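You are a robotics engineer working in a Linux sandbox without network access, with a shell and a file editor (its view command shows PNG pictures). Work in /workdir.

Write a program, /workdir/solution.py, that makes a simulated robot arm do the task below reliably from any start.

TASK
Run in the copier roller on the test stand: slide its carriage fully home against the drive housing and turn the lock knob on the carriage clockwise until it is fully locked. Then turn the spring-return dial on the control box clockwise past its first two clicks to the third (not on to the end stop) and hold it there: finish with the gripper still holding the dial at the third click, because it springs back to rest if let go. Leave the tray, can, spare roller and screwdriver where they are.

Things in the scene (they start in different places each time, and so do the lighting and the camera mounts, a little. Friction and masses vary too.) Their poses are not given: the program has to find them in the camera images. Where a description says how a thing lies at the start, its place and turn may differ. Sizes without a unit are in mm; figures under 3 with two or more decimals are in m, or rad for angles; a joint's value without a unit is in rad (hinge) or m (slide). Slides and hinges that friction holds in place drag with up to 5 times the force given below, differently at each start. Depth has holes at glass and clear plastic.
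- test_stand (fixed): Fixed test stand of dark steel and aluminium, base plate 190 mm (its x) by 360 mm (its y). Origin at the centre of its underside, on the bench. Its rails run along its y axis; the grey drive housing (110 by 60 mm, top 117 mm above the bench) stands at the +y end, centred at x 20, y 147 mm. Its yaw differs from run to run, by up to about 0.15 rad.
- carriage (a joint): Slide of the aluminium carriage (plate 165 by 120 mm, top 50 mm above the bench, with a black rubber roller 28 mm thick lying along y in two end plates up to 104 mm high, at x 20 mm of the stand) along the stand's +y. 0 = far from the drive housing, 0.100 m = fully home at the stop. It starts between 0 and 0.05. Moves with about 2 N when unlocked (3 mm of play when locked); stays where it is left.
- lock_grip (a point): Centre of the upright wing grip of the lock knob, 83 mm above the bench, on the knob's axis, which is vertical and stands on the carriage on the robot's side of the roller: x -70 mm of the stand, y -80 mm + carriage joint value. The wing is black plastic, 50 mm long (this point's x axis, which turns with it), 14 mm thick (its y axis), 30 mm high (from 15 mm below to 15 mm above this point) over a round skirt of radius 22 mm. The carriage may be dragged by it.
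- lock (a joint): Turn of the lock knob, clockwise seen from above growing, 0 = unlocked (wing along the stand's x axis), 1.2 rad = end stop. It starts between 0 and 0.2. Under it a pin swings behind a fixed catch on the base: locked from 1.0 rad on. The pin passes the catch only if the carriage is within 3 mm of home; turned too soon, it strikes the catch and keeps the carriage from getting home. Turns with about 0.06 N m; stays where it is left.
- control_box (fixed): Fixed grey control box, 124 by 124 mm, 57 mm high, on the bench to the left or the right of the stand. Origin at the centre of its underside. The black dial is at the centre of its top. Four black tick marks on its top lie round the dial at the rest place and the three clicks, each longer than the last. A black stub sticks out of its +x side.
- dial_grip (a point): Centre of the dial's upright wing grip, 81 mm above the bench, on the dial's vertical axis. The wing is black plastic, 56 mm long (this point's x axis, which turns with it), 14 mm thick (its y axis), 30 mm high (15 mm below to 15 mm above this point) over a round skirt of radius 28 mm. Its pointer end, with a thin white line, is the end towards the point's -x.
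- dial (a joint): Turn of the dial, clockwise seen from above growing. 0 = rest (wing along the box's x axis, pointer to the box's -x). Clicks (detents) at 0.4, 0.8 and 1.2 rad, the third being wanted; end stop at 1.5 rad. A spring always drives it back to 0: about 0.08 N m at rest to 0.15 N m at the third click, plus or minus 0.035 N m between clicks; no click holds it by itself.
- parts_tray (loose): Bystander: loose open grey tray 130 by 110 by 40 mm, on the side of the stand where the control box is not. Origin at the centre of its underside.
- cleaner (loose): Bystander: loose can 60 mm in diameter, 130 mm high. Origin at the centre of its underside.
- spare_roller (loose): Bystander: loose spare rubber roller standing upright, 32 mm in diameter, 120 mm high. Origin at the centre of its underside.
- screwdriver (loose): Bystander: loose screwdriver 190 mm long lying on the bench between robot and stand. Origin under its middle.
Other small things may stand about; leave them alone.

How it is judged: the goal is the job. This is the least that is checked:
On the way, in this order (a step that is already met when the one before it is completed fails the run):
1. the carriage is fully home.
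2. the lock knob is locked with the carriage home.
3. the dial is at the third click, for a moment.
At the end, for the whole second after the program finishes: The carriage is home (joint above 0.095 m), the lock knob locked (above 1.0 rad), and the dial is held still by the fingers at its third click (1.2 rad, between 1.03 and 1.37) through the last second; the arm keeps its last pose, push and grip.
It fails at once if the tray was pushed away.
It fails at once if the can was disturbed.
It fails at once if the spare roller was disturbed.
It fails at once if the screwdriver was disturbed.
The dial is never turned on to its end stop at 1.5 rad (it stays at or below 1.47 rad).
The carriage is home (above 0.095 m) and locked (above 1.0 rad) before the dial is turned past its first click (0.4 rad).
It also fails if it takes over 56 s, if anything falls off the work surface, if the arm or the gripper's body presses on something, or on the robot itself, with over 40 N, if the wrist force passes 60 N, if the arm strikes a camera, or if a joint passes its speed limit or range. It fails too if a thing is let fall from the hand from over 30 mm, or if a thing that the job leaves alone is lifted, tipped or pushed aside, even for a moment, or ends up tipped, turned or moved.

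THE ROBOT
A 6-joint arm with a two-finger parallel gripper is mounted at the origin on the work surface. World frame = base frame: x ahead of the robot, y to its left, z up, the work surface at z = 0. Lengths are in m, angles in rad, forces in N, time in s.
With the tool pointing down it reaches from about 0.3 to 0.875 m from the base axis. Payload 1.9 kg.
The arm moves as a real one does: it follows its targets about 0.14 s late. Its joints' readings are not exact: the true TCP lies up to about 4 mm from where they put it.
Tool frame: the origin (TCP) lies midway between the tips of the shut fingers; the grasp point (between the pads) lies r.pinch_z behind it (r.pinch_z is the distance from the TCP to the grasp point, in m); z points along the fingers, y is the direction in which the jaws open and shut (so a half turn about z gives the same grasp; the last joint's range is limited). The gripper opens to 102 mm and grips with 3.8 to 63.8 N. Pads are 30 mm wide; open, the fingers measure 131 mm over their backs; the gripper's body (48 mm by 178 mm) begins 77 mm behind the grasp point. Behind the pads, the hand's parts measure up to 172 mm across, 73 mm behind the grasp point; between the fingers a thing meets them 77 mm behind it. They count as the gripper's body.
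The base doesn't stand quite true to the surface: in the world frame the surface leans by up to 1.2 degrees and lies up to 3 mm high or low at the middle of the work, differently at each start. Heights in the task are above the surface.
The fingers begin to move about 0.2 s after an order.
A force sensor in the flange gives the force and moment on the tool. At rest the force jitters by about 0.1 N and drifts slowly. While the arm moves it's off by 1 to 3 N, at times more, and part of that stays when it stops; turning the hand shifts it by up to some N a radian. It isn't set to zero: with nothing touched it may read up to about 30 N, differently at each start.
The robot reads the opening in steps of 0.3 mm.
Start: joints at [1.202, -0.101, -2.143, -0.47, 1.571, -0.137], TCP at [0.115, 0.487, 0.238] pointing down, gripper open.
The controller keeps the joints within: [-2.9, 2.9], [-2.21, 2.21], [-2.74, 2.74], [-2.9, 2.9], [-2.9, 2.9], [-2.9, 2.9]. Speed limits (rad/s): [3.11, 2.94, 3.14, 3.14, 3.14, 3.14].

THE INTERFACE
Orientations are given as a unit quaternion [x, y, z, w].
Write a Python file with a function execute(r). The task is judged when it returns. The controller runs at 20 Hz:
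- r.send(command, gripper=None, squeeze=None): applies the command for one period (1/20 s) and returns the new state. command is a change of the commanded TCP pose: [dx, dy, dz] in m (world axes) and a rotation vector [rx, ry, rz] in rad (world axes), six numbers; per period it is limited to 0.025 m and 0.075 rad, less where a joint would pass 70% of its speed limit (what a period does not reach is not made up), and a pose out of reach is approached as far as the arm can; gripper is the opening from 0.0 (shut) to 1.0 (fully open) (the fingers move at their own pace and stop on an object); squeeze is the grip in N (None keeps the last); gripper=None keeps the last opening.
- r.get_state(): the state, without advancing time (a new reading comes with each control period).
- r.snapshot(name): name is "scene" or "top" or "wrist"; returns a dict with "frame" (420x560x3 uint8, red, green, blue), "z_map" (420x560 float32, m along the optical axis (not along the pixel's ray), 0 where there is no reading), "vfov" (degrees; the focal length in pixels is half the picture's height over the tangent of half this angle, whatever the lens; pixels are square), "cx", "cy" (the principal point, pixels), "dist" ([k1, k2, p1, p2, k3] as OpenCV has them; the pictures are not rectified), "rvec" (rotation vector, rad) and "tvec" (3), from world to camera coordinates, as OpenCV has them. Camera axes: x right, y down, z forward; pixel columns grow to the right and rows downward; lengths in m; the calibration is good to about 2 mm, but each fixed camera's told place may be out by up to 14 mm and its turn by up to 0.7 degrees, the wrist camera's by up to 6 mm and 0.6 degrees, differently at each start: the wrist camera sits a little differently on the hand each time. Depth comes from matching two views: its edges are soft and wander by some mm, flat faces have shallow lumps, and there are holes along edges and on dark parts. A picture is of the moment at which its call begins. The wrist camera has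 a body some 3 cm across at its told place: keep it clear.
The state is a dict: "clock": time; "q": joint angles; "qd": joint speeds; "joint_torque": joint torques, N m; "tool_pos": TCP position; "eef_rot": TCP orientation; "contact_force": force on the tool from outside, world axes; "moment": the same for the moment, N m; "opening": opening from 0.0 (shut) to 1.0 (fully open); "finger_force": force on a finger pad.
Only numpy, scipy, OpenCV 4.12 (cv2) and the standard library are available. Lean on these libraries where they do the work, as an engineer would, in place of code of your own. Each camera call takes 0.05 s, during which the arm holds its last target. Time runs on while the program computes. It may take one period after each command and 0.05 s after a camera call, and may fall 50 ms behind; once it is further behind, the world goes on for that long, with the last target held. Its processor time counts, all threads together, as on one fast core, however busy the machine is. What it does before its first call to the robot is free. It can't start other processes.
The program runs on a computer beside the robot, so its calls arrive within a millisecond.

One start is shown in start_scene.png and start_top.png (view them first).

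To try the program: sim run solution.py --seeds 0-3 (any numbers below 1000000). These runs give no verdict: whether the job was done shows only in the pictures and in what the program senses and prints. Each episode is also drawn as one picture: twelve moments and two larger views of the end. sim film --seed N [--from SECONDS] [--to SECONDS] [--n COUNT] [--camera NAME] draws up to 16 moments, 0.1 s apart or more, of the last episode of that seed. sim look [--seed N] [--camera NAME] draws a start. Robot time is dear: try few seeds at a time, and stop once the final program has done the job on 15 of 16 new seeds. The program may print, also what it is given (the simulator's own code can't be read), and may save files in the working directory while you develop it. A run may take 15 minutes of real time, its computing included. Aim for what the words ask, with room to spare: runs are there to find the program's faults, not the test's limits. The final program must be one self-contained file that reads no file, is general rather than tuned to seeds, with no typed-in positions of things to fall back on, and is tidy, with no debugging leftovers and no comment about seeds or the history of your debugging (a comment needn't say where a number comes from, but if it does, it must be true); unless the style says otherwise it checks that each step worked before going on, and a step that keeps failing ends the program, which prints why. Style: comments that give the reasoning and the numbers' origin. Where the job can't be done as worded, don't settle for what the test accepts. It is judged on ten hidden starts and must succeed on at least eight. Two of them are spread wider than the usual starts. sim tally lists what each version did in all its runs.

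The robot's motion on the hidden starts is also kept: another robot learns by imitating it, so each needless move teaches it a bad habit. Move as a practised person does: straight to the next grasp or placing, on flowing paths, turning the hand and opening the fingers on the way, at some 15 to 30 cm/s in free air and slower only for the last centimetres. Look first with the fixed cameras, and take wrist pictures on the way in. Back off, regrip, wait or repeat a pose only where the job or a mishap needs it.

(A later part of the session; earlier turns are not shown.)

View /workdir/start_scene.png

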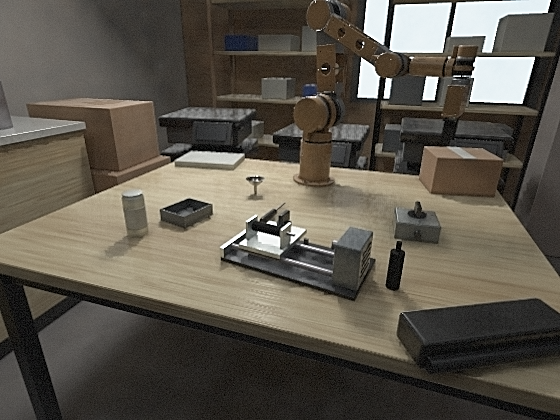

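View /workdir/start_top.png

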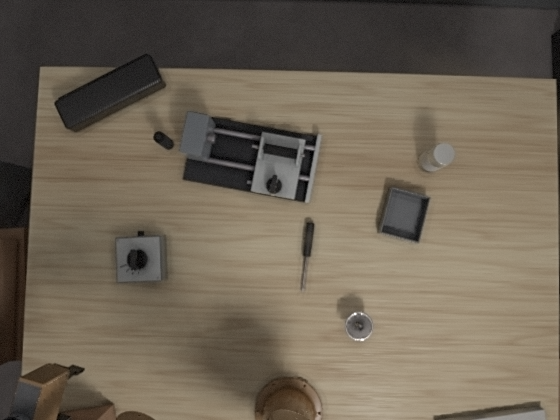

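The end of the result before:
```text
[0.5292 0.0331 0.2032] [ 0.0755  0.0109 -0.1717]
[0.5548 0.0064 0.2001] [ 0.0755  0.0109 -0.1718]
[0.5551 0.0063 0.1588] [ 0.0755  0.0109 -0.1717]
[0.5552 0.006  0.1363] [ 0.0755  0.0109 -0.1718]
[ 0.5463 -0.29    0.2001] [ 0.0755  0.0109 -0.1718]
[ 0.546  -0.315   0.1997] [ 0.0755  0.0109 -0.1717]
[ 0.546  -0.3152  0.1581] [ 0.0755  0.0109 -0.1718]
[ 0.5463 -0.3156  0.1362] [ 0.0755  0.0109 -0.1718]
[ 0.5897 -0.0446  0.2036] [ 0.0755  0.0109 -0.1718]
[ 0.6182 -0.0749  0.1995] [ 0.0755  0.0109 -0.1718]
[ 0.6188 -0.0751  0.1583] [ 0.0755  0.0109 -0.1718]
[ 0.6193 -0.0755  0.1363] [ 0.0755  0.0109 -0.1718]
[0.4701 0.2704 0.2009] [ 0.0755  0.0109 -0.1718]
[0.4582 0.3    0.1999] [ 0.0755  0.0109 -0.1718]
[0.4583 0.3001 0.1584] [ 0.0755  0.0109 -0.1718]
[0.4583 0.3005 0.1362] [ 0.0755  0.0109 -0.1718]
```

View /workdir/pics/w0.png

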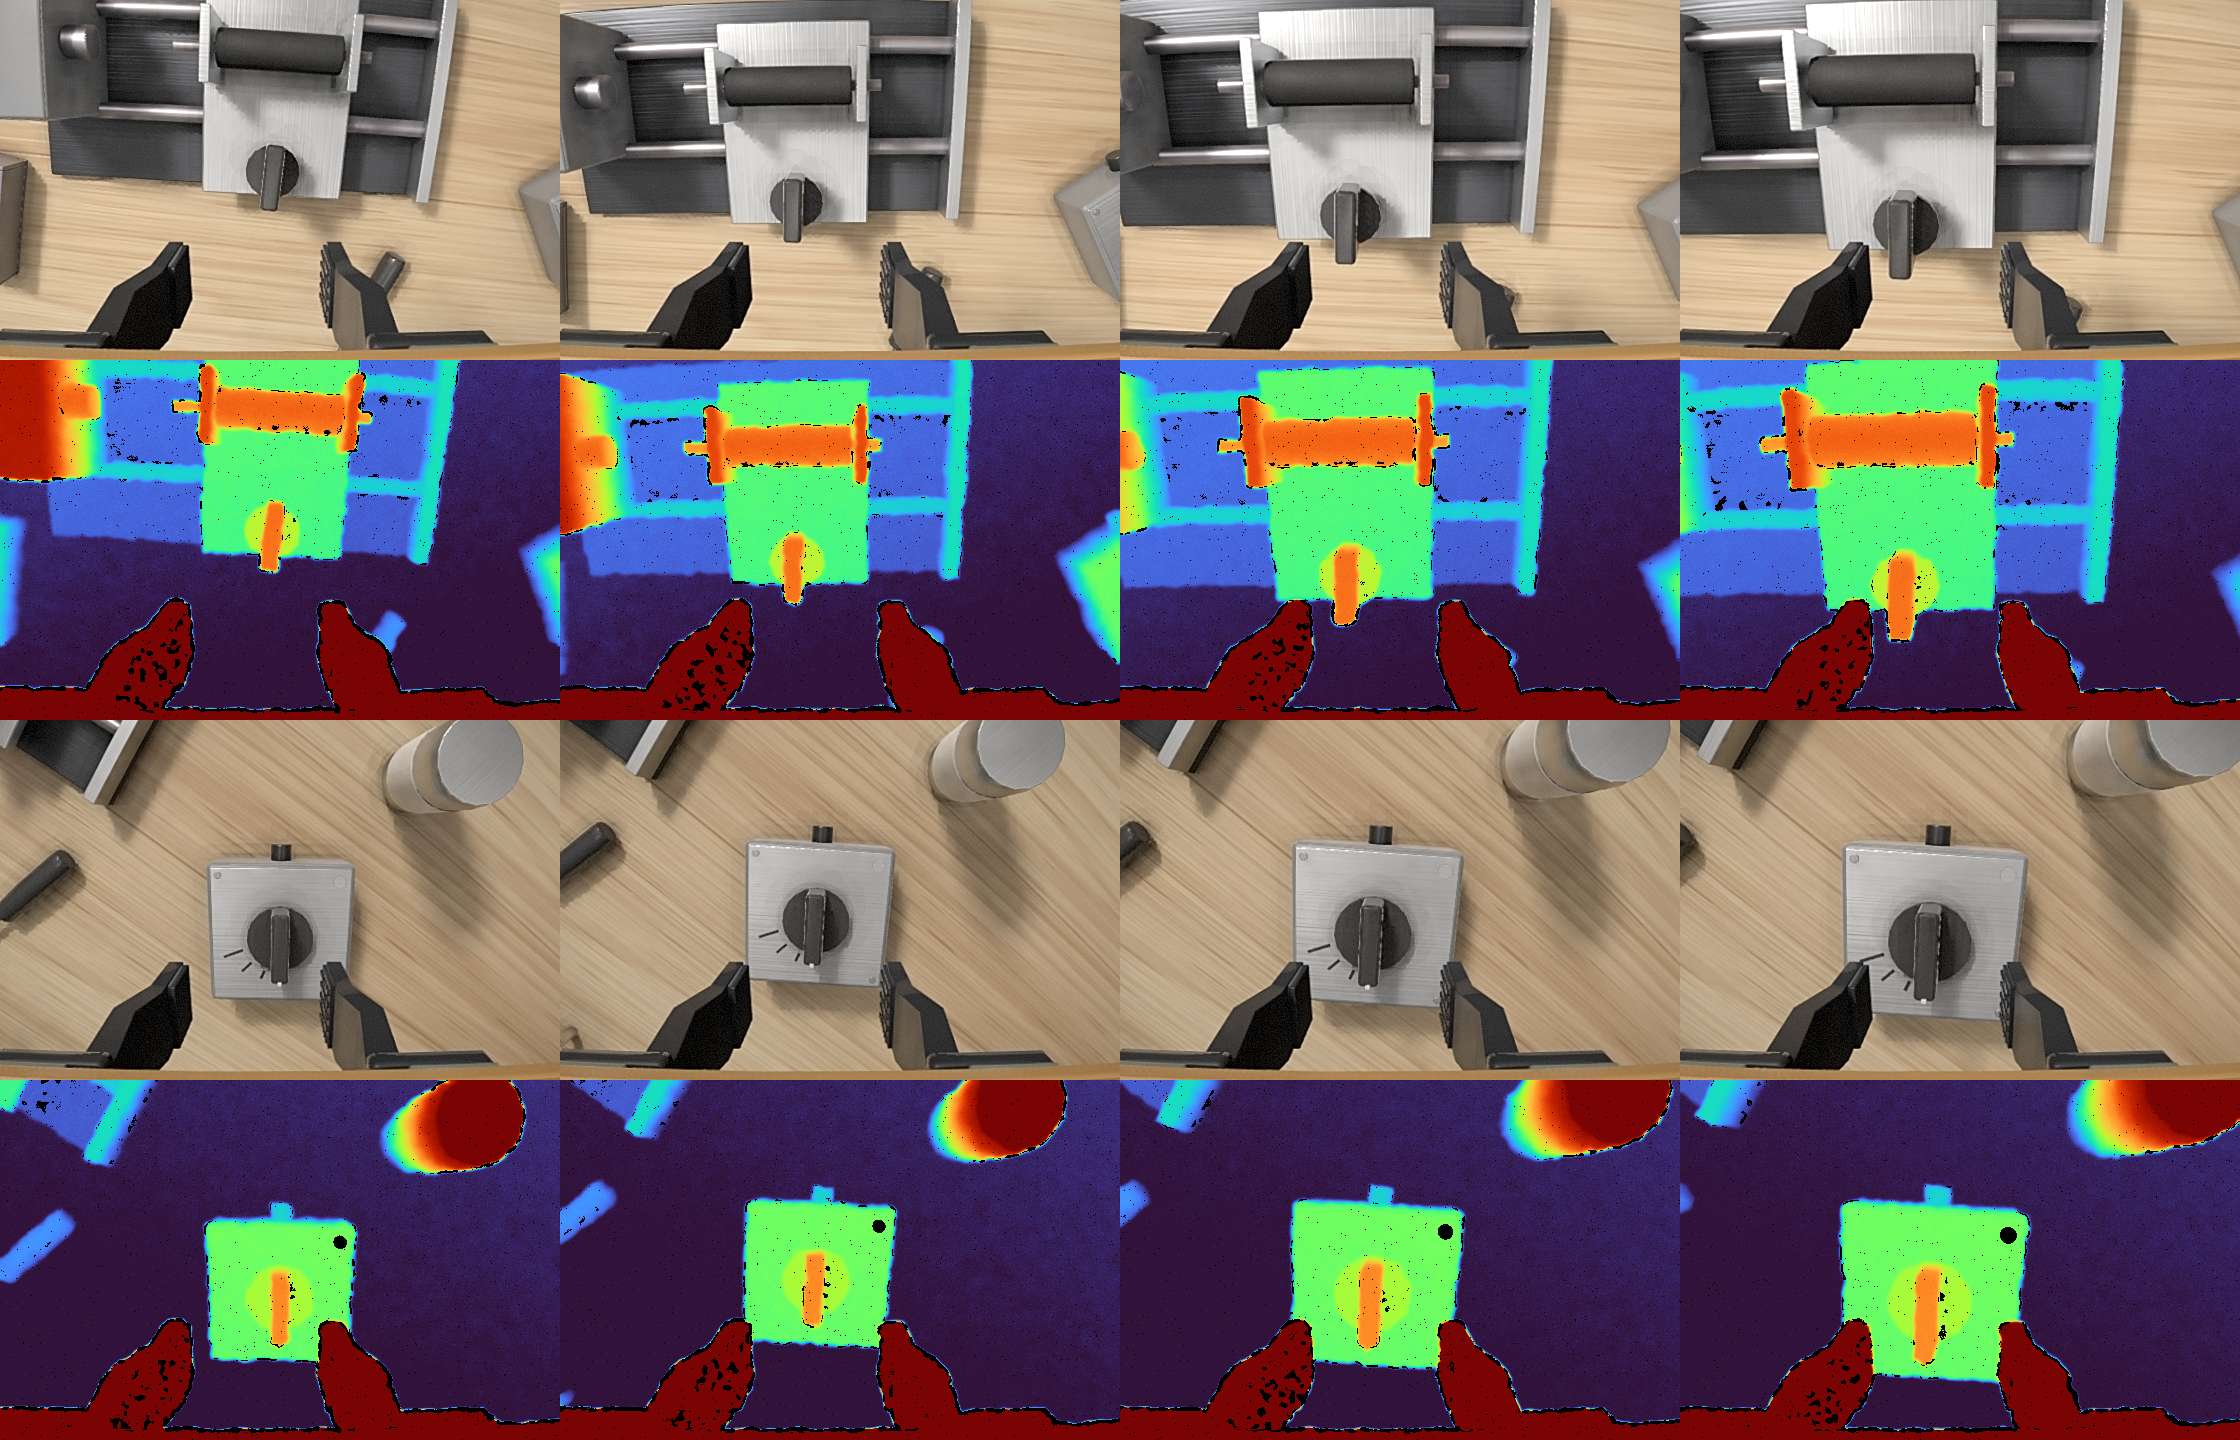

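```bash
cd /workdir; cat > solution.py <<'E'
"""Run in the copier roller: carriage home, knob locked, dial held at its third click.

The top camera finds the stand and the control box to a centimetre or two. A wrist
picture taken on the way in then places each wing relative to the fingers. One grasp
of the lock knob both drags the carriage and locks it; a second one turns the dial.
While it holds a knob the hand yields to side forces, so that the rails and the
knobs' axes, not the estimates, decide its exact path.

Units: m, rad, N, s. Yaw is counter-clockwise seen from above, so clockwise lowers it.
"""
from collections import namedtuple

import cv2
import numpy as np
from scipy import ndimage
from scipy.interpolate import BSpline
from scipy.spatial.transform import Rotation

cv2.setNumThreads(1)  # the processor time of all threads is charged

# --- Sizes from the task description.
Knob = namedtuple("Knob", "name length top")  # wing length; its top above the bench
LOCK = Knob("lock knob", 0.050, 0.083 + 0.015)
DIAL = Knob("dial", 0.056, 0.081 + 0.015)
WING_THICKNESS = 0.014
LOCK_X, LOCK_HOME_Y = -0.070, -0.080 + 0.100  # knob axis in the stand's frame
HOUSING_FACE_Y = 0.147 - 0.030
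LOCK_STOP = 1.2
THIRD_CLICK = 1.2
FULL_OPENING = 0.102
PAD_HALF_WIDTH = 0.015
PERIOD = 0.05
LAG_PERIODS = 3  # the arm follows 0.14 s late
LAST_JOINT_RANGE = 2.9 - 0.08  # less a margin for the estimate of the joint's angle

# --- Sizes the description lacks, read from depth pictures.
BASE_TOP = 0.012
RAIL_TOP = 0.032
PAD_LENGTH = 0.029

# --- Height models seen from above: (centre x, centre y, size x, size y, height), later
# blocks covering earlier ones. A rim of bare bench makes the outline count. The stand's
# model has the carriage in the middle of its starting range.
STAND_MODEL = [(0, 0, 0.21, 0.38, 0), (0, 0, 0.19, 0.36, BASE_TOP),
               (-0.01, -0.055, 0.165, 0.12, 0.05), (0.02, -0.055, 0.035, 0.115, 0.095),
               (0.02, 0.147, 0.11, 0.06, 0.117)]
CARRIAGE_MODEL = [(0, 0, 0.19, 0.16, BASE_TOP), (-0.01, 0, 0.165, 0.12, 0.05),
                  (0.02, 0, 0.035, 0.115, 0.095),
                  (LOCK_X, 0, LOCK.length, WING_THICKNESS, LOCK.top)]
BOX_MODEL = [(0, 0, 0.15, 0.15, 0), (0, 0, 0.124, 0.124, 0.057),
             (0, 0, DIAL.length, WING_THICKNESS, DIAL.top)]
MAP_LOW, MAP_HIGH = np.array([0.15, -0.70]), np.array([0.98, 0.70])  # the reach ahead
CELL = 0.006  # about two pixels of the top camera

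# --- Chosen for the motion.
CRUISE = 0.28  # m/s in free air
ACCELERATION = 0.7  # m/s^2
TURN_RATE = 1.35  # rad/s; the controller allows 1.5
APPROACH_OPENING = 0.055 / FULL_OPENING  # 20 mm to spare on each side of a wing
GRASP_DEPTH = 0.022  # fingertips below the top of a 30 mm wing: 8 mm clear of the skirt
SQUEEZE = 35.0  # on 30 mm pads this holds about 1 N m; the lock needs at most 0.3
YIELD_GAIN = 0.00004  # m per period and N
YIELD_DEADBAND = 3.0  # the force sensor's error on a moving arm


class StepFailed(Exception):
    """A step did not work and cannot be put right."""


def rot2(yaw):
    return np.array([[np.cos(yaw), -np.sin(yaw)], [np.sin(yaw), np.cos(yaw)]])


def wrap(angle, period=2 * np.pi):
    return (angle + period / 2) % period - period / 2


def smoothstep(u):
    u = np.clip(u, 0, 1)
    return u * u * (3 - 2 * u)


def densest(values, blur=0.0006):
    """The commonest value: where a flat face lies, whatever its soft edges add."""
    step = 0.0001
    low = values.min() - 5 * blur
    counts = np.bincount(np.round((values - low) / step).astype(int)).astype(float)
    return low + step * np.argmax(ndimage.gaussian_filter1d(counts, blur / step, mode="constant"))


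# ---------------------------------------------------------------- seeing

def point_cloud(shot, stride):
    """World points of every stride-th pixel, as an image; NaN where depth has a hole."""
    rows, cols = shot["z_map"].shape
    focal = rows / 2 / np.tan(np.radians(shot["vfov"]) / 2)
    lens = np.array([[focal, 0, shot["cx"]], [0, focal, shot["cy"]], [0, 0, 1]])
    pixels = np.dstack(np.meshgrid(np.arange(0.0, cols, stride), np.arange(0.0, rows, stride)))
    rays = cv2.undistortPoints(pixels.reshape(-1, 1, 2), lens, np.asarray(shot["dist"], float))
    depth = shot["z_map"][::stride, ::stride, None]
    depth = np.where(depth > 0, depth, np.nan)
    local = np.dstack([rays.reshape(pixels.shape) * depth, depth])
    return (local - shot["tvec"]) @ Rotation.from_rotvec(shot["rvec"]).as_matrix()


class Survey:
    """The bench as the top camera sees it: its plane and a map of heights above it."""

    def __init__(self, shot):
        points = point_cloud(shot, 2).reshape(-1, 3)
        inside = np.all((points[:, :2] > MAP_LOW) & (points[:, :2] < MAP_HIGH), axis=1)
        points = points[inside & (points[:, 2] > -0.06)]  # without the floor
        basis = np.c_[points[:, :2], np.ones(len(points))]
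        self.plane = np.array([0, 0, np.median(points[:, 2])])
        for band in (0.025, 0.012, 0.006):  # narrowing sheds the things on the bench
            flat = abs(points[:, 2] - basis @ self.plane) < band
            self.plane = np.linalg.lstsq(basis[flat], points[flat, 2], rcond=None)[0]
        heights = np.full(np.round((MAP_HIGH - MAP_LOW) / CELL).astype(int) + 1, -1, np.float32)
        cells = np.round((points[:, :2] - MAP_LOW) / CELL).astype(int)
        np.maximum.at(heights, tuple(cells.T), (points[:, 2] - basis @ self.plane).astype("f4"))
        self.heights = np.maximum(np.where(heights < -0.5, cv2.medianBlur(heights, 3), heights), 0)
        self.xy = MAP_LOW + CELL * np.dstack(np.indices(heights.shape))
        # The small turn that takes the world's z to the bench's normal.
        self.lean = Rotation.from_rotvec([self.plane[1], -self.plane[0], 0])

    def above(self, xy, height):
        return np.r_[xy, self.plane @ np.r_[xy, 1] + height]

    def find(self, name, model, yaws, allowed=True):
        """Place (among the allowed cells) and yaw at which a height model fits best."""
        reach = int(np.hypot(*model[0][2:4]) / 2 / CELL) + 1
        grid = CELL * (np.dstack(np.indices((2 * reach + 1,) * 2)) - reach)
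        allowed = np.broadcast_to(allowed, self.heights.shape)
        rows, cols = ndimage.find_objects(allowed.astype(int))[0]
        heights = np.pad(np.minimum(self.heights, 0.14), reach)
        heights = heights[rows.start:rows.stop + 2 * reach, cols.start:cols.stop + 2 * reach]
        mask = allowed[rows, cols].astype(np.uint8)
        fits = []
        for yaw in yaws:
            local = grid @ rot2(yaw)
            template = np.full(local.shape[:2], np.nan, np.float32)
            for x, y, size_x, size_y, height in model:
                template[np.all(abs(local - (x, y)) <= (size_x / 2, size_y / 2), axis=2)] = height
            known = np.isfinite(template).astype(np.float32)
            error = cv2.matchTemplate(heights, np.nan_to_num(template), cv2.TM_SQDIFF, mask=known)
            least, _, (col, row), _ = cv2.minMaxLoc(error, mask)
            fits.append((least / known.sum(), rows.start + row, cols.start + col, yaw))
        error, row, col, yaw = min(fits)
        if error > 0.028 ** 2:  # true fits leave up to about 20 mm rms, mostly along edges
            raise StepFailed(f"the top camera does not show the {name}")
        return self.xy[row, col], yaw

    def clear_height(self, start, end):
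        """Height at which the fingertips pass 45 mm over everything along a line."""
        line = end - start
        share = np.clip((self.xy - start) @ line / (line @ line), 0, 1)
        near = np.linalg.norm(self.xy - start - share[..., None] * line, axis=2) < 0.08
        # The median drops stray readings; what is over 0.2 m high is the hand itself.
        heights = cv2.medianBlur(self.heights, 3)[near]
        return heights[heights < 0.2].max() + 0.045


def find_things(survey):
    """Rough places of the stand, the lock knob and the dial."""
    # The knob is on the robot's side, so the stand faces roughly forward.
    stand, yaw = survey.find("test stand", STAND_MODEL, np.arange(-0.96, 1, 0.12))
    near = np.linalg.norm(survey.xy - stand, axis=2) < 0.03
    stand, yaw = survey.find("test stand", STAND_MODEL, yaw + np.arange(-0.1, 0.11, 0.02), near)
    local = (survey.xy - stand) @ rot2(yaw)
    on_rails = np.all(abs(local - (0, -0.03)) < (0.015, 0.07), axis=2)
    carriage, _ = survey.find("carriage", CARRIAGE_MODEL, [yaw], on_rails)
    off_stand = np.any(abs(local) > (0.12, 0.20), axis=2)
    dial, dial_yaw = survey.find("control box", BOX_MODEL, np.arange(-1.5, 1.6, 0.2), off_stand)
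    return stand, yaw, carriage + rot2(yaw) @ (LOCK_X, 0), dial, dial_yaw


def wrist_camera_error(shot, state):
    """How far the wrist camera misplaces things near the fingertips, in tool axes.

    The open pads are in view and their true place is known: their inner faces are
    symmetric in y, their sides face the camera at half a pad's width in x, and their
    upper edges lie a pad's length behind the TCP.
    """
    points = point_cloud(shot, 1).reshape(-1, 3) - state["tool_pos"]
    points = points @ Rotation.from_quat(state["eef_rot"]).as_matrix()
    points = points[np.all(abs(points - (0, 0, -0.026)) < (0.03, 0.075, 0.018), axis=1)]
    corners = []
    for side in (-1, 1):
        finger = points[side * points[:, 1] > 0.03]
        pad = finger[finger[:, 2] > -0.022]
        if len(pad) < 50:
            raise StepFailed("the wrist camera does not show the finger pads")
        x, y = densest(pad[:, 0]), densest(pad[:, 1])
        face = finger[abs(finger[:, 1] - y) < 0.001]
        corners.append((x, y, np.percentile(face[:, 2], 3)))
    return np.mean(corners, axis=0) - (PAD_HALF_WIDTH, 0, -PAD_LENGTH)


def measure_wing(cloud, knob, guess):
    """Centre of a wing's top face and its yaw (up to a half turn), or None."""
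    # The window is half a wing plus the top camera's error.
    near = np.all(abs(cloud - guess) < (0.06, 0.06, 0.018), axis=2)
    labels, count = ndimage.label(ndimage.binary_closing(near))
    for label in range(1, count + 1):
        points = cloud[near & (labels == label)]
        if len(points) < 100:
            continue
        top = densest(points[:, 2])
        face = points[abs(points[:, 2] - top) < 0.003, :2]
        axis = np.linalg.eigh(np.cov(face.T))[1][:, 1]
        yaw = np.arctan2(axis[1], axis[0])
        low, high = np.percentile(face @ rot2(yaw), (2, 98), axis=0)
        # A wing partly hidden by a finger, or anything else, has the wrong size.
        if np.all(abs((high - low) / 0.96 - (knob.length, WING_THICKNESS)) < 0.005):
            return np.r_[rot2(yaw) @ (low + high) / 2, top], yaw
    return None


def measure_slide(cloud, wing, yaw, travel, lean):
    """Refine the rails' yaw and the travel left to home from a wrist picture."""
    points = (cloud.reshape(-1, 3) - wing) @ lean.as_matrix()
    xy, height = points[:, :2], points[:, 2] + LOCK.top
    to_housing = HOUSING_FACE_Y - LOCK_HOME_Y

    # The rails show on both sides of the carriage; at the true yaw their tops pile
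    # up most sharply across the stand.
    x, y = (xy @ rot2(yaw) + (LOCK_X, 0)).T
    rails = xy[(abs(height - RAIL_TOP) < 0.005) & (abs(x) < 0.085) & (abs(y) > 0.07)
               & (y < travel + to_housing - 0.02) & (y > travel - 0.17)]
    if len(rails) > 100:
        def sharpness(angle):
            counts = np.histogram(rails @ rot2(angle)[:, 0], 800, (-0.1, 0.3))[0]
            return np.sum(ndimage.gaussian_filter1d(counts.astype(float), 2) ** 2)
        yaw = max(yaw + np.arange(-0.1, 0.1, 0.004), key=sharpness)

    # The housing's face, between the rails and the coupling in height.
    x, y = (xy @ rot2(yaw) + (LOCK_X, 0)).T
    face = y[(abs(height - 0.06) < 0.015) & (abs(x - 0.02) < 0.045)
             & (abs(y - travel - to_housing) < 0.025)]
    if len(face) > 30:
        travel = np.median(face) - to_housing
    return yaw, travel


# ---------------------------------------------------------------- moving

class Arm:
    """Keeps the commanded pose: a position, and a yaw about the bench's normal."""

    def __init__(self, r, lean):
        self.r, self.lean = r, lean
        self.up = lean.apply([0, 0, 1])
        self.state = r.get_state()
        self.camera_error = wrist_camera_error(r.snapshot("wrist"), self.state)
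        self.position = np.array(self.state["tool_pos"])
        self.rotation = Rotation.from_quat(self.state["eef_rot"])
        self.yaw = 0.0
        self.yaw = self.true_yaw()
        self.zero_force()

    def step(self, position, yaw, opening=None):
        """Command a pose for one period, staying inside the controller's step limits."""
        goal = self.lean * Rotation.from_euler("xz", [np.pi, yaw])
        move, turn = position - self.position, (goal * self.rotation.inv()).as_rotvec()
        move *= 0.024 / max(np.linalg.norm(move), 0.024)
        turn *= 0.074 / max(np.linalg.norm(turn), 0.074)
        self.state = self.r.send(np.r_[move, turn], opening, SQUEEZE)
        self.position = self.position + move
        self.rotation = Rotation.from_rotvec(turn) * self.rotation
        self.yaw = yaw

    def comply(self, move=0.0, turn=0.0, push=0.0, driven=None, opening=None):
        """One period of motion, giving way to any force beyond the wanted push.

        Along the unit vector `driven` the hand does not give way.
        """
        load = self.force() + push
        if driven is not None:
            load -= driven * (load @ driven)
        size = max(np.linalg.norm(load), YIELD_DEADBAND)
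        give = load / size * min(YIELD_GAIN * (size - YIELD_DEADBAND), 0.001)
        self.step(self.position + move + give, self.yaw + turn, opening)

    def look(self):
        """The wrist camera's points, corrected for how it sits on the hand."""
        hand = Rotation.from_quat(self.state["eef_rot"])
        return point_cloud(self.r.snapshot("wrist"), 2) - hand.apply(self.camera_error)

    def zero_force(self):
        self.force_bias = np.array(self.state["contact_force"])
        self.moment_bias = np.array(self.state["moment"])

    def force(self):
        return self.state["contact_force"] - self.force_bias

    def torque(self):
        """Moment that resists a clockwise turn."""
        return (self.state["moment"] - self.moment_bias) @ self.up

    def gap(self):
        return self.state["opening"] * FULL_OPENING

    def true_yaw(self):
        x, y, _ = (self.lean.inv() * Rotation.from_quat(self.state["eef_rot"])).apply([1, 0, 0])
        return self.yaw + wrap(np.arctan2(y, x) - self.yaw)

    def grasp_yaw(self, xy, wing_yaw, turn):
        """The nearest grasp of a wing that leaves the last joint room for a clockwise turn."""
        # With the hand pointing down, that joint is the arm's bearing minus the hand's yaw.
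        swing = np.arctan2(xy[1], xy[0]) - np.arctan2(self.position[1], self.position[0])
        changes = wrap(wing_yaw - self.yaw, np.pi) + np.pi * np.arange(-2, 3)
        joint = self.state["q"][5] + swing - changes
        fits = (joint > -LAST_JOINT_RANGE) & (joint + turn < LAST_JOINT_RANGE)
        return self.yaw + min(changes[fits], key=abs)


def plan_reach(start, start_yaw, end, end_yaw, cruise_z):
    """Poses (x, y, z, yaw), one per period, of a flowing path: up, across and down."""
    across = np.r_[(end - start)[:2], 0]
    corner = across * min(0.08 / np.linalg.norm(across), 0.4)
    over_start, over_end = np.r_[start[:2], cruise_z], np.r_[end[:2], cruise_z]
    straight = np.array([0, 0, GRASP_DEPTH])  # no sideways motion beside a wing
    rising = start[2] < cruise_z - 2 * GRASP_DEPTH
    controls = [start, start + straight, over_start, over_start + corner] if rising else [start]
    controls += [over_end - corner, over_end, end + straight, end]
    knots = np.r_[0, 0, 0, np.linspace(0, 1, len(controls) - 2), 1, 1, 1]
    path = BSpline(knots, controls, 3)(np.linspace(0, 1, 400))
    steps = np.linalg.norm(np.diff(path, axis=0), axis=1)
    along = np.r_[0, np.cumsum(steps)]

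    # The hand turns evenly, with soft ends, from clear of one wing to well above the next.
    begin, finish = (GRASP_DEPTH + 0.005) * rising, along[-1] - 0.08
    middle = along[1:] - steps / 2
    rate = smoothstep((middle - begin) / 0.06) * smoothstep((finish - middle) / 0.06)
    rate *= (end_yaw - start_yaw) / (rate @ steps)
    poses = np.c_[path, start_yaw + np.r_[0, np.cumsum(rate * steps)]]

    # Braking is gentler than starting, which slows the last centimetres.
    speed = np.minimum.reduce([np.sqrt(2 * ACCELERATION * middle),
                               np.sqrt(0.6 * ACCELERATION * (along[-1] - middle)),
                               TURN_RATE / np.maximum(abs(rate), TURN_RATE / CRUISE)])
    times = np.r_[0, np.cumsum(steps / speed)]
    ticks = np.linspace(0, times[-1], int(np.ceil(times[-1] / PERIOD)) + 1)[1:]
    return np.column_stack([np.interp(ticks, times, column) for column in poses.T])


def reach(arm, survey, knob, xy, yaw, height, look_within):
    """Bring the open fingers round a wing, correcting the path from a wrist picture.

    The hand crosses at `height` or more and looks once it is within `look_within` of the
    knob's axis. Returns the centre of the wing's top and the picture's points.
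    """
    guess = survey.above(xy, knob.top)
    yaw = arm.grasp_yaw(xy, yaw, max(LOCK_STOP, THIRD_CLICK))
    height = max(height, survey.clear_height(arm.position[:2], xy))
    poses = plan_reach(arm.position, arm.yaw, guess - GRASP_DEPTH * arm.up, yaw,
                       survey.above(xy, height)[2])
    last_clear = np.flatnonzero(poses[:, 2] > guess[2] + 0.03)[-1]

    # A picture that does not show the whole wing is taken again a little further on;
    # the hand goes no lower than last_clear without a good one.
    seen, next_look = None, 0
    for tick in range(last_clear + 15):
        index = min(tick, last_clear)
        arm.step(poses[index, :3], poses[index, 3], APPROACH_OPENING)
        if tick >= next_look and np.linalg.norm(arm.state["tool_pos"][:2] - xy) < look_within:
            cloud = arm.look()
            seen, next_look = measure_wing(cloud, knob, guess), tick + 4
            if seen:
                break
    if not seen:
        raise StepFailed(f"the wrist camera does not show the wing of the {knob.name}")

    # The correction is blended in by the time the fingertips are level with the wing's
    # top. After a late picture the rest of the path is slowed to leave time for that.
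    wing, wing_yaw = seen
    rest = poses[index:]
    if len(rest) < 14:
        rest = ndimage.zoom(rest, (14 / len(rest), 1), order=1, mode="nearest")
    blend = smoothstep(np.arange(len(rest)) / np.count_nonzero(rest[:, 2] > guess[2] + 0.003))
    rest = rest + np.outer(blend, np.r_[wing - guess, wrap(wing_yaw - yaw, np.pi)])
    arm.zero_force()
    for pose in rest[1:]:
        arm.step(pose[:3], pose[3])
        if arm.force() @ arm.up > 15:
            arm.step(arm.state["tool_pos"] + 0.005 * arm.up, arm.yaw)
            raise StepFailed(f"the fingers met something on the way down to the {knob.name}")
    return wing, cloud


def check_held(arm, knob):
    """Pads flat on a wing are its thickness apart; 0.07 rad of skew would add 2 mm."""
    if abs(arm.gap() - WING_THICKNESS) > 0.002:
        raise StepFailed(f"the {knob.name} is not held: the pads are {arm.gap():.4f} m apart")


def grip(arm, knob):
    """Shut the fingers on a wing, letting it centre the hand."""
    # The fingers start 0.2 s late: the arm settles meanwhile, and the sensor is zeroed.
    for _ in range(LAG_PERIODS + 1):
        arm.step(arm.position, arm.yaw, 0.0)
    arm.zero_force()
    for _ in range(40):
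        before = arm.gap()
        arm.comply()
        if arm.state["finger_force"] > 0.6 * SQUEEZE and abs(arm.gap() - before) < 0.0004:
            break
    check_held(arm, knob)


def release(arm, knob):
    """Open the fingers until they are 5 mm clear of the wing; they finish on the way up."""
    for _ in range(30):
        arm.comply(opening=APPROACH_OPENING)
        if arm.gap() > WING_THICKNESS + 0.010:
            return
    raise StepFailed(f"the fingers do not let go of the {knob.name}")


def slide_home(arm, direction, home):
    """Drag the carriage along `direction` to its stop, expected at the coordinate `home`.

    Returns whether it stopped there.
    """
    creep, speed = 0.012, 0.0
    while True:
        left = home - arm.position @ direction
        # Friction is at most 5 x 2 N, and the sensor may be 3 N out: more is a stop.
        if -arm.force() @ direction > 15:
            return abs(home - arm.state["tool_pos"] @ direction) < 0.008
        if left < -0.015:
            return False
        braking = np.sqrt(creep ** 2 + 0.6 * ACCELERATION * max(left - 0.004, 0))
        speed = min(speed + ACCELERATION * PERIOD / 2, 0.12, braking)
        arm.comply(move=speed * PERIOD * direction, driven=direction)


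def turn_to(arm, yaw, push=0.0, end_rate=0.0, torque_limit=0.7):
    """Turn the held knob smoothly to a yaw. Returns False if it resists too much first."""
    spin_up, rate = 4.0, 0.0  # rad/s^2: full rate in a third of a second
    while abs(yaw - arm.yaw) > 1e-6:
        if abs(arm.torque()) > torque_limit:
            return False
        left = yaw - arm.yaw
        rate = min(rate + spin_up * PERIOD, 1.1, np.sqrt(end_rate ** 2 + spin_up * abs(left)))
        arm.comply(turn=np.clip(left, -rate * PERIOD, rate * PERIOD), push=push)
    return True


# ---------------------------------------------------------------- the job

def home_and_lock(arm, survey, stand, stand_yaw, knob_xy):
    # The knob starts 0 to 0.2 rad clockwise. An early, high picture shows the housing too.
    wing, cloud = reach(arm, survey, LOCK, knob_xy, stand_yaw - 0.1, 0.20, 0.06)
    travel = LOCK_HOME_Y - (knob_xy - stand) @ rot2(stand_yaw)[:, 1]
    stand_yaw, travel = measure_slide(cloud, wing, stand_yaw, travel, survey.lean)
    direction = survey.lean.apply(np.r_[rot2(stand_yaw)[:, 1], 0])
    home = wing @ direction + travel
    unlocked = arm.yaw + wrap(stand_yaw - arm.yaw, np.pi)
    grip(arm, LOCK)

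    if not slide_home(arm, direction, home):
        # The pin may have struck the catch: ease off, unlock fully and try once more.
        for _ in range(6):
            arm.comply(move=-0.001 * direction, driven=direction)
        turn_to(arm, unlocked)
        if not slide_home(arm, direction, home):
            raise StepFailed("the carriage does not stop where home was seen to be")
    check_held(arm, LOCK)
    stop = arm.state["tool_pos"] @ direction
    print(f"carriage home: stop felt {1000 * (stop - home):+.1f} mm from where it was seen")

    # A light push keeps the carriage on its stop while the pin passes the catch. The
    # last of the turn is slow, until the torque rises above the knob's own friction.
    push = 5.0 * direction
    turn_to(arm, unlocked - LOCK_STOP + 0.04, push, end_rate=0.2)
    friction = min(arm.torque(), 0.3)
    while arm.torque() < friction + 0.15 and arm.yaw > unlocked - LOCK_STOP - 0.12:
        arm.comply(turn=-0.2 * PERIOD, push=push)
    turned = unlocked - arm.true_yaw()
    if turned < LOCK_STOP - 0.1:
        raise StepFailed(f"the lock knob jams at {turned:.2f} rad")
    if stop - arm.state["tool_pos"] @ direction > 0.005:
        raise StepFailed("the carriage left home while the knob was turned")
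    check_held(arm, LOCK)
    print(f"knob locked at {turned:.2f} rad, {arm.torque():.2f} N m")
    release(arm, LOCK)


def set_dial(arm, survey, xy, yaw):
    # The picture is taken nearly overhead, where the wing shows between the fingers.
    reach(arm, survey, DIAL, xy, yaw, 0.18, 0.025)
    rest = arm.yaw
    grip(arm, DIAL)
    if not turn_to(arm, rest - THIRD_CLICK):
        raise StepFailed(f"the dial jams at {rest - arm.true_yaw():.2f} rad")
    for _ in range(2 * LAG_PERIODS):
        arm.comply()
    check_held(arm, DIAL)
    turned = rest - arm.true_yaw()
    if abs(turned - THIRD_CLICK) > 0.08:
        raise StepFailed(f"the dial stands at {turned:.2f} rad, not at its third click")
    print(f"dial held at {turned:.2f} rad against {arm.torque():.2f} N m")


def execute(r):
    try:
        survey = Survey(r.snapshot("top"))
        stand, stand_yaw, knob_xy, dial_xy, dial_yaw = find_things(survey)
        arm = Arm(r, survey.lean)
        home_and_lock(arm, survey, stand, stand_yaw, knob_xy)
        set_dial(arm, survey, dial_xy, dial_yaw)
    except StepFailed as failure:
        print(f"stopped: {failure}")
E
cat > t1.py <<'E'
from solution import *
import pickle,time,glob
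np.set_printoptions(precision=4,suppress=True,linewidth=200)
for i in range(12):
    d=pickle.load(open(f'data/s{i}.pkl','rb'));t=time.process_time()
    s=Survey(d['top']);o=find_things(s);t1=time.process_time()
    e=wrist_camera_error(d['wrist'],d['state'])
    print(i,np.hstack(o),e*1000,round(t1-t,2),round(time.process_time()-t1,2),s.clear_height(d['state']['tool_pos'][:2],o[2]),s.clear_height(o[2],o[3]))
for f in sorted(glob.glob('data/w_*')):
    L=pickle.load(open(f,'rb'));s=Survey(L['top']);st,yaw,k,dl,dy=find_things(s);e=wrist_camera_error(L['wrist'],L['state'])
    tr=LOCK_HOME_Y-(k-st)@rot2(yaw)[:,1]
    print(f,s.above(k,LOCK.top),yaw,tr,s.above(dl,DIAL.top),dy,s.plane)
    for i,(S,sh) in enumerate(L['shots']):
        t=time.process_time()
        c=point_cloud(sh,2)-Rotation.from_quat(S['eef_rot']).apply(e)
        kn,g=(LOCK,k) if i<5 else (DIAL,dl)
        w=measure_wing(c,kn,s.above(g,kn.top))
        o=measure_slide(c,w[0],yaw,tr,s.lean) if w and i<5 else ()
        t=time.process_time()-t
        P=c.reshape(-1,3);P=P[abs(P[:,2]-w[0][2]+kn.top)<.007] if w else None
        print('  ',w and np.hstack(w),np.array(o),round(t,3),w and np.linalg.lstsq(np.c_[P[:,:2],np.ones(len(P))],P[:,2],rcond=None)[0])
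E
python3 t1.py
```

```text
0 [ 0.624   0.074   0.32    0.5816 -0.002   0.558  -0.292  -1.5   ] [-2.9623  2.4288 -2.4641] 0.2 0.08 0.13564396 0.13777786
1 [ 0.504  0.158  0.38   0.451  0.09   0.552 -0.31   0.1  ] [-3.245  -3.7187 -0.3459] 0.43 0.06 0.1349037 0.13827357
2 [ 0.69    0.02   -0.16    0.6209  0.0012  0.486  -0.292  -0.1   ] [-4.4641  1.6281  0.6206] 0.43 0.06 0.13898581 0.13980144
3 [ 0.624   0.062   0.08    0.5542  0.0204  0.546  -0.316   0.7   ] [-0.0959  0.812  -2.7083] 0.49 0.07 0.13657337 0.13678262
4 [ 0.654  -0.052   0.12    0.5905 -0.1144  0.456  -0.262   1.5   ] [0.5681 0.9556 4.4028] 0.45 0.07 0.13018389 0.13602099
5 [ 0.702  -0.046  -0.3     0.6231 -0.0553  0.456   0.296  -0.7   ] [4.0848 2.4142 1.9072] 0.45 0.06 0.13769647 0.13769647
6 [ 0.606 -0.004  0.38   0.559 -0.078  0.48   0.416 -0.1  ] [-0.8221  2.3601 -4.2329] 0.44 0.07 0.13767067 0.16553167
7 [ 0.498   0.104  -0.22    0.4297  0.0653  0.57   -0.394   0.1   ] [-0.7702 -0.9008 -1.6125] 0.44 0.07 0.13743418 0.14321113
8 [ 0.516  -0.016  -0.32    0.4316 -0.06    0.498   0.296   0.1   ] [-1.8697 -1.5815 -0.9754] 0.44 0.07 0.24172673 0.16348583
9 [ 0.72  -0.076 -0.38   0.643 -0.086  0.444  0.452  0.3  ] [-0.0916  3.0478 -1.8369] 0.44 0.07 0.1345708 0.1345708
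10 [ 0.582  -0.046  -0.04    0.5121 -0.1032  0.432  -0.382  -0.1   ] [-3.7255 -3.2351  2.8   ] 0.44 0.06 0.14330989 0.14330989
11 [ 0.474  0.092  0.     0.404  0.044  0.546  0.386 -0.5  ] [-5.0843  2.6264  1.9581] 0.44 0.06 0.13308306 0.16477753
data/w_12247.pkl [0.5542 0.0204 0.099 ] 0.08000000000000011 0.05588486142689433 [ 0.546  -0.316   0.0975] 0.6999999999999993 [ 0.0174 -0.002  -0.0086]
   [ 0.5553  0.0307  0.097  -3.1335] [0.056  0.0559] 0.066 [ 0.0199  0.009  -0.0114]
   [0.5564 0.0294 0.0976 3.1402] [0.056  0.0565] 0.064 [ 0.0186  0.0079 -0.0107]
   [ 0.5563  0.0286  0.0976 -3.136 ] [0.056  0.0572] 0.063 [ 0.0188  0.0082 -0.0107]
   [0.5558 0.0289 0.0976 3.1389] [0.056  0.0569] 0.064 [ 0.0184  0.0078 -0.0105]
   [0.5563 0.0285 0.0975 3.1388] [0.056  0.0571] 0.051 [ 0.0189  0.0081 -0.0107]
   None [] 0.019 None
   [ 0.5433 -0.3083  0.0933 -2.5036] [] 0.008 [ 0.0156  0.0038 -0.0094]
   [ 0.5427 -0.3082  0.0933 -2.5384] [] 0.008 [ 0.0154  0.0034 -0.0095]
   [ 0.5425 -0.3083  0.0934 -2.508 ] [] 0.008 [ 0.0154  0.0033 -0.0095]
   [ 0.5428 -0.3082  0.0934 -2.5052] [] 0.008 [ 0.0155  0.0032 -0.0097]
data/w_55595.pkl [ 0.5905 -0.1144  0.0922] 0.12000000000000012 0.07432993957984235 [ 0.456  -0.262   0.0922] 1.4999999999999991 [-0.0147 -0.0002  0.0028]
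   [ 0.6016 -0.1195  0.1012 -3.1083] [0.144  0.0744] 0.064 [-0.0124 -0.0054  0.0105]
   [ 0.6017 -0.1207  0.1015 -3.0918] [0.14   0.0755] 0.064 [-0.0128 -0.0051  0.0107]
   [ 0.6014 -0.1214  0.1016 -3.0921] [0.136  0.0761] 0.064 [-0.012  -0.0043  0.0104]
   [ 0.6022 -0.1212  0.1016 -3.105 ] [0.14   0.0757] 0.076 [-0.0126 -0.0045  0.0109]
   [ 0.6023 -0.1212  0.1017 -3.1092] [0.14   0.0756] 0.065 [-0.0127 -0.0045  0.011 ]
   None [] 0.024 None
   [ 0.4608 -0.274   0.1017  3.1179] [] 0.008 [-0.0137 -0.0047  0.0109]
   [ 0.4616 -0.2741  0.1016  3.1113] [] 0.01 [-0.0138 -0.0047  0.0109]
   [ 0.4619 -0.2738  0.1017  3.1038] [] 0.009 [-0.0137 -0.0047  0.011 ]
   [ 0.462  -0.2736  0.1018  3.104 ] [] 0.009 [-0.0138 -0.0048  0.0111]
data/w_74360.pkl [ 0.6231 -0.0553  0.0885] -0.29999999999999993 0.052206337153704305 [0.456  0.296  0.0931] -0.7000000000000002 [-0.0021  0.0178 -0.0072]
   None [] 0.034 None
   [ 0.6283 -0.0607  0.0976  2.7934] [-0.308   0.0556] 0.063 [0.0001 0.0129 0.0009]
   [ 0.6288 -0.0615  0.0971  2.7756] [-0.304   0.0563] 0.062 [-0.0021  0.0128  0.002 ]
   [ 0.6294 -0.062   0.0972  2.7964] [-0.304   0.0564] 0.064 [0.0002 0.0131 0.0006]
   [ 0.6285 -0.0614  0.0972  2.7985] [-0.308   0.0566] 0.05 [ 0.0018  0.0133 -0.0004]
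   None [] 0.046 None
   [0.4587 0.2961 0.1015 2.5041] [] 0.032 [0.0023 0.016  0.0003]
   [0.4591 0.2957 0.1017 2.5156] [] 0.009 [0.0024 0.0163 0.0002]
   [0.4594 0.2961 0.1014 2.5344] [] 0.008 [0.0023 0.0165 0.0001]
   [0.4589 0.2961 0.1014 2.513 ] [] 0.009 [0.0022 0.0165 0.0001]
```

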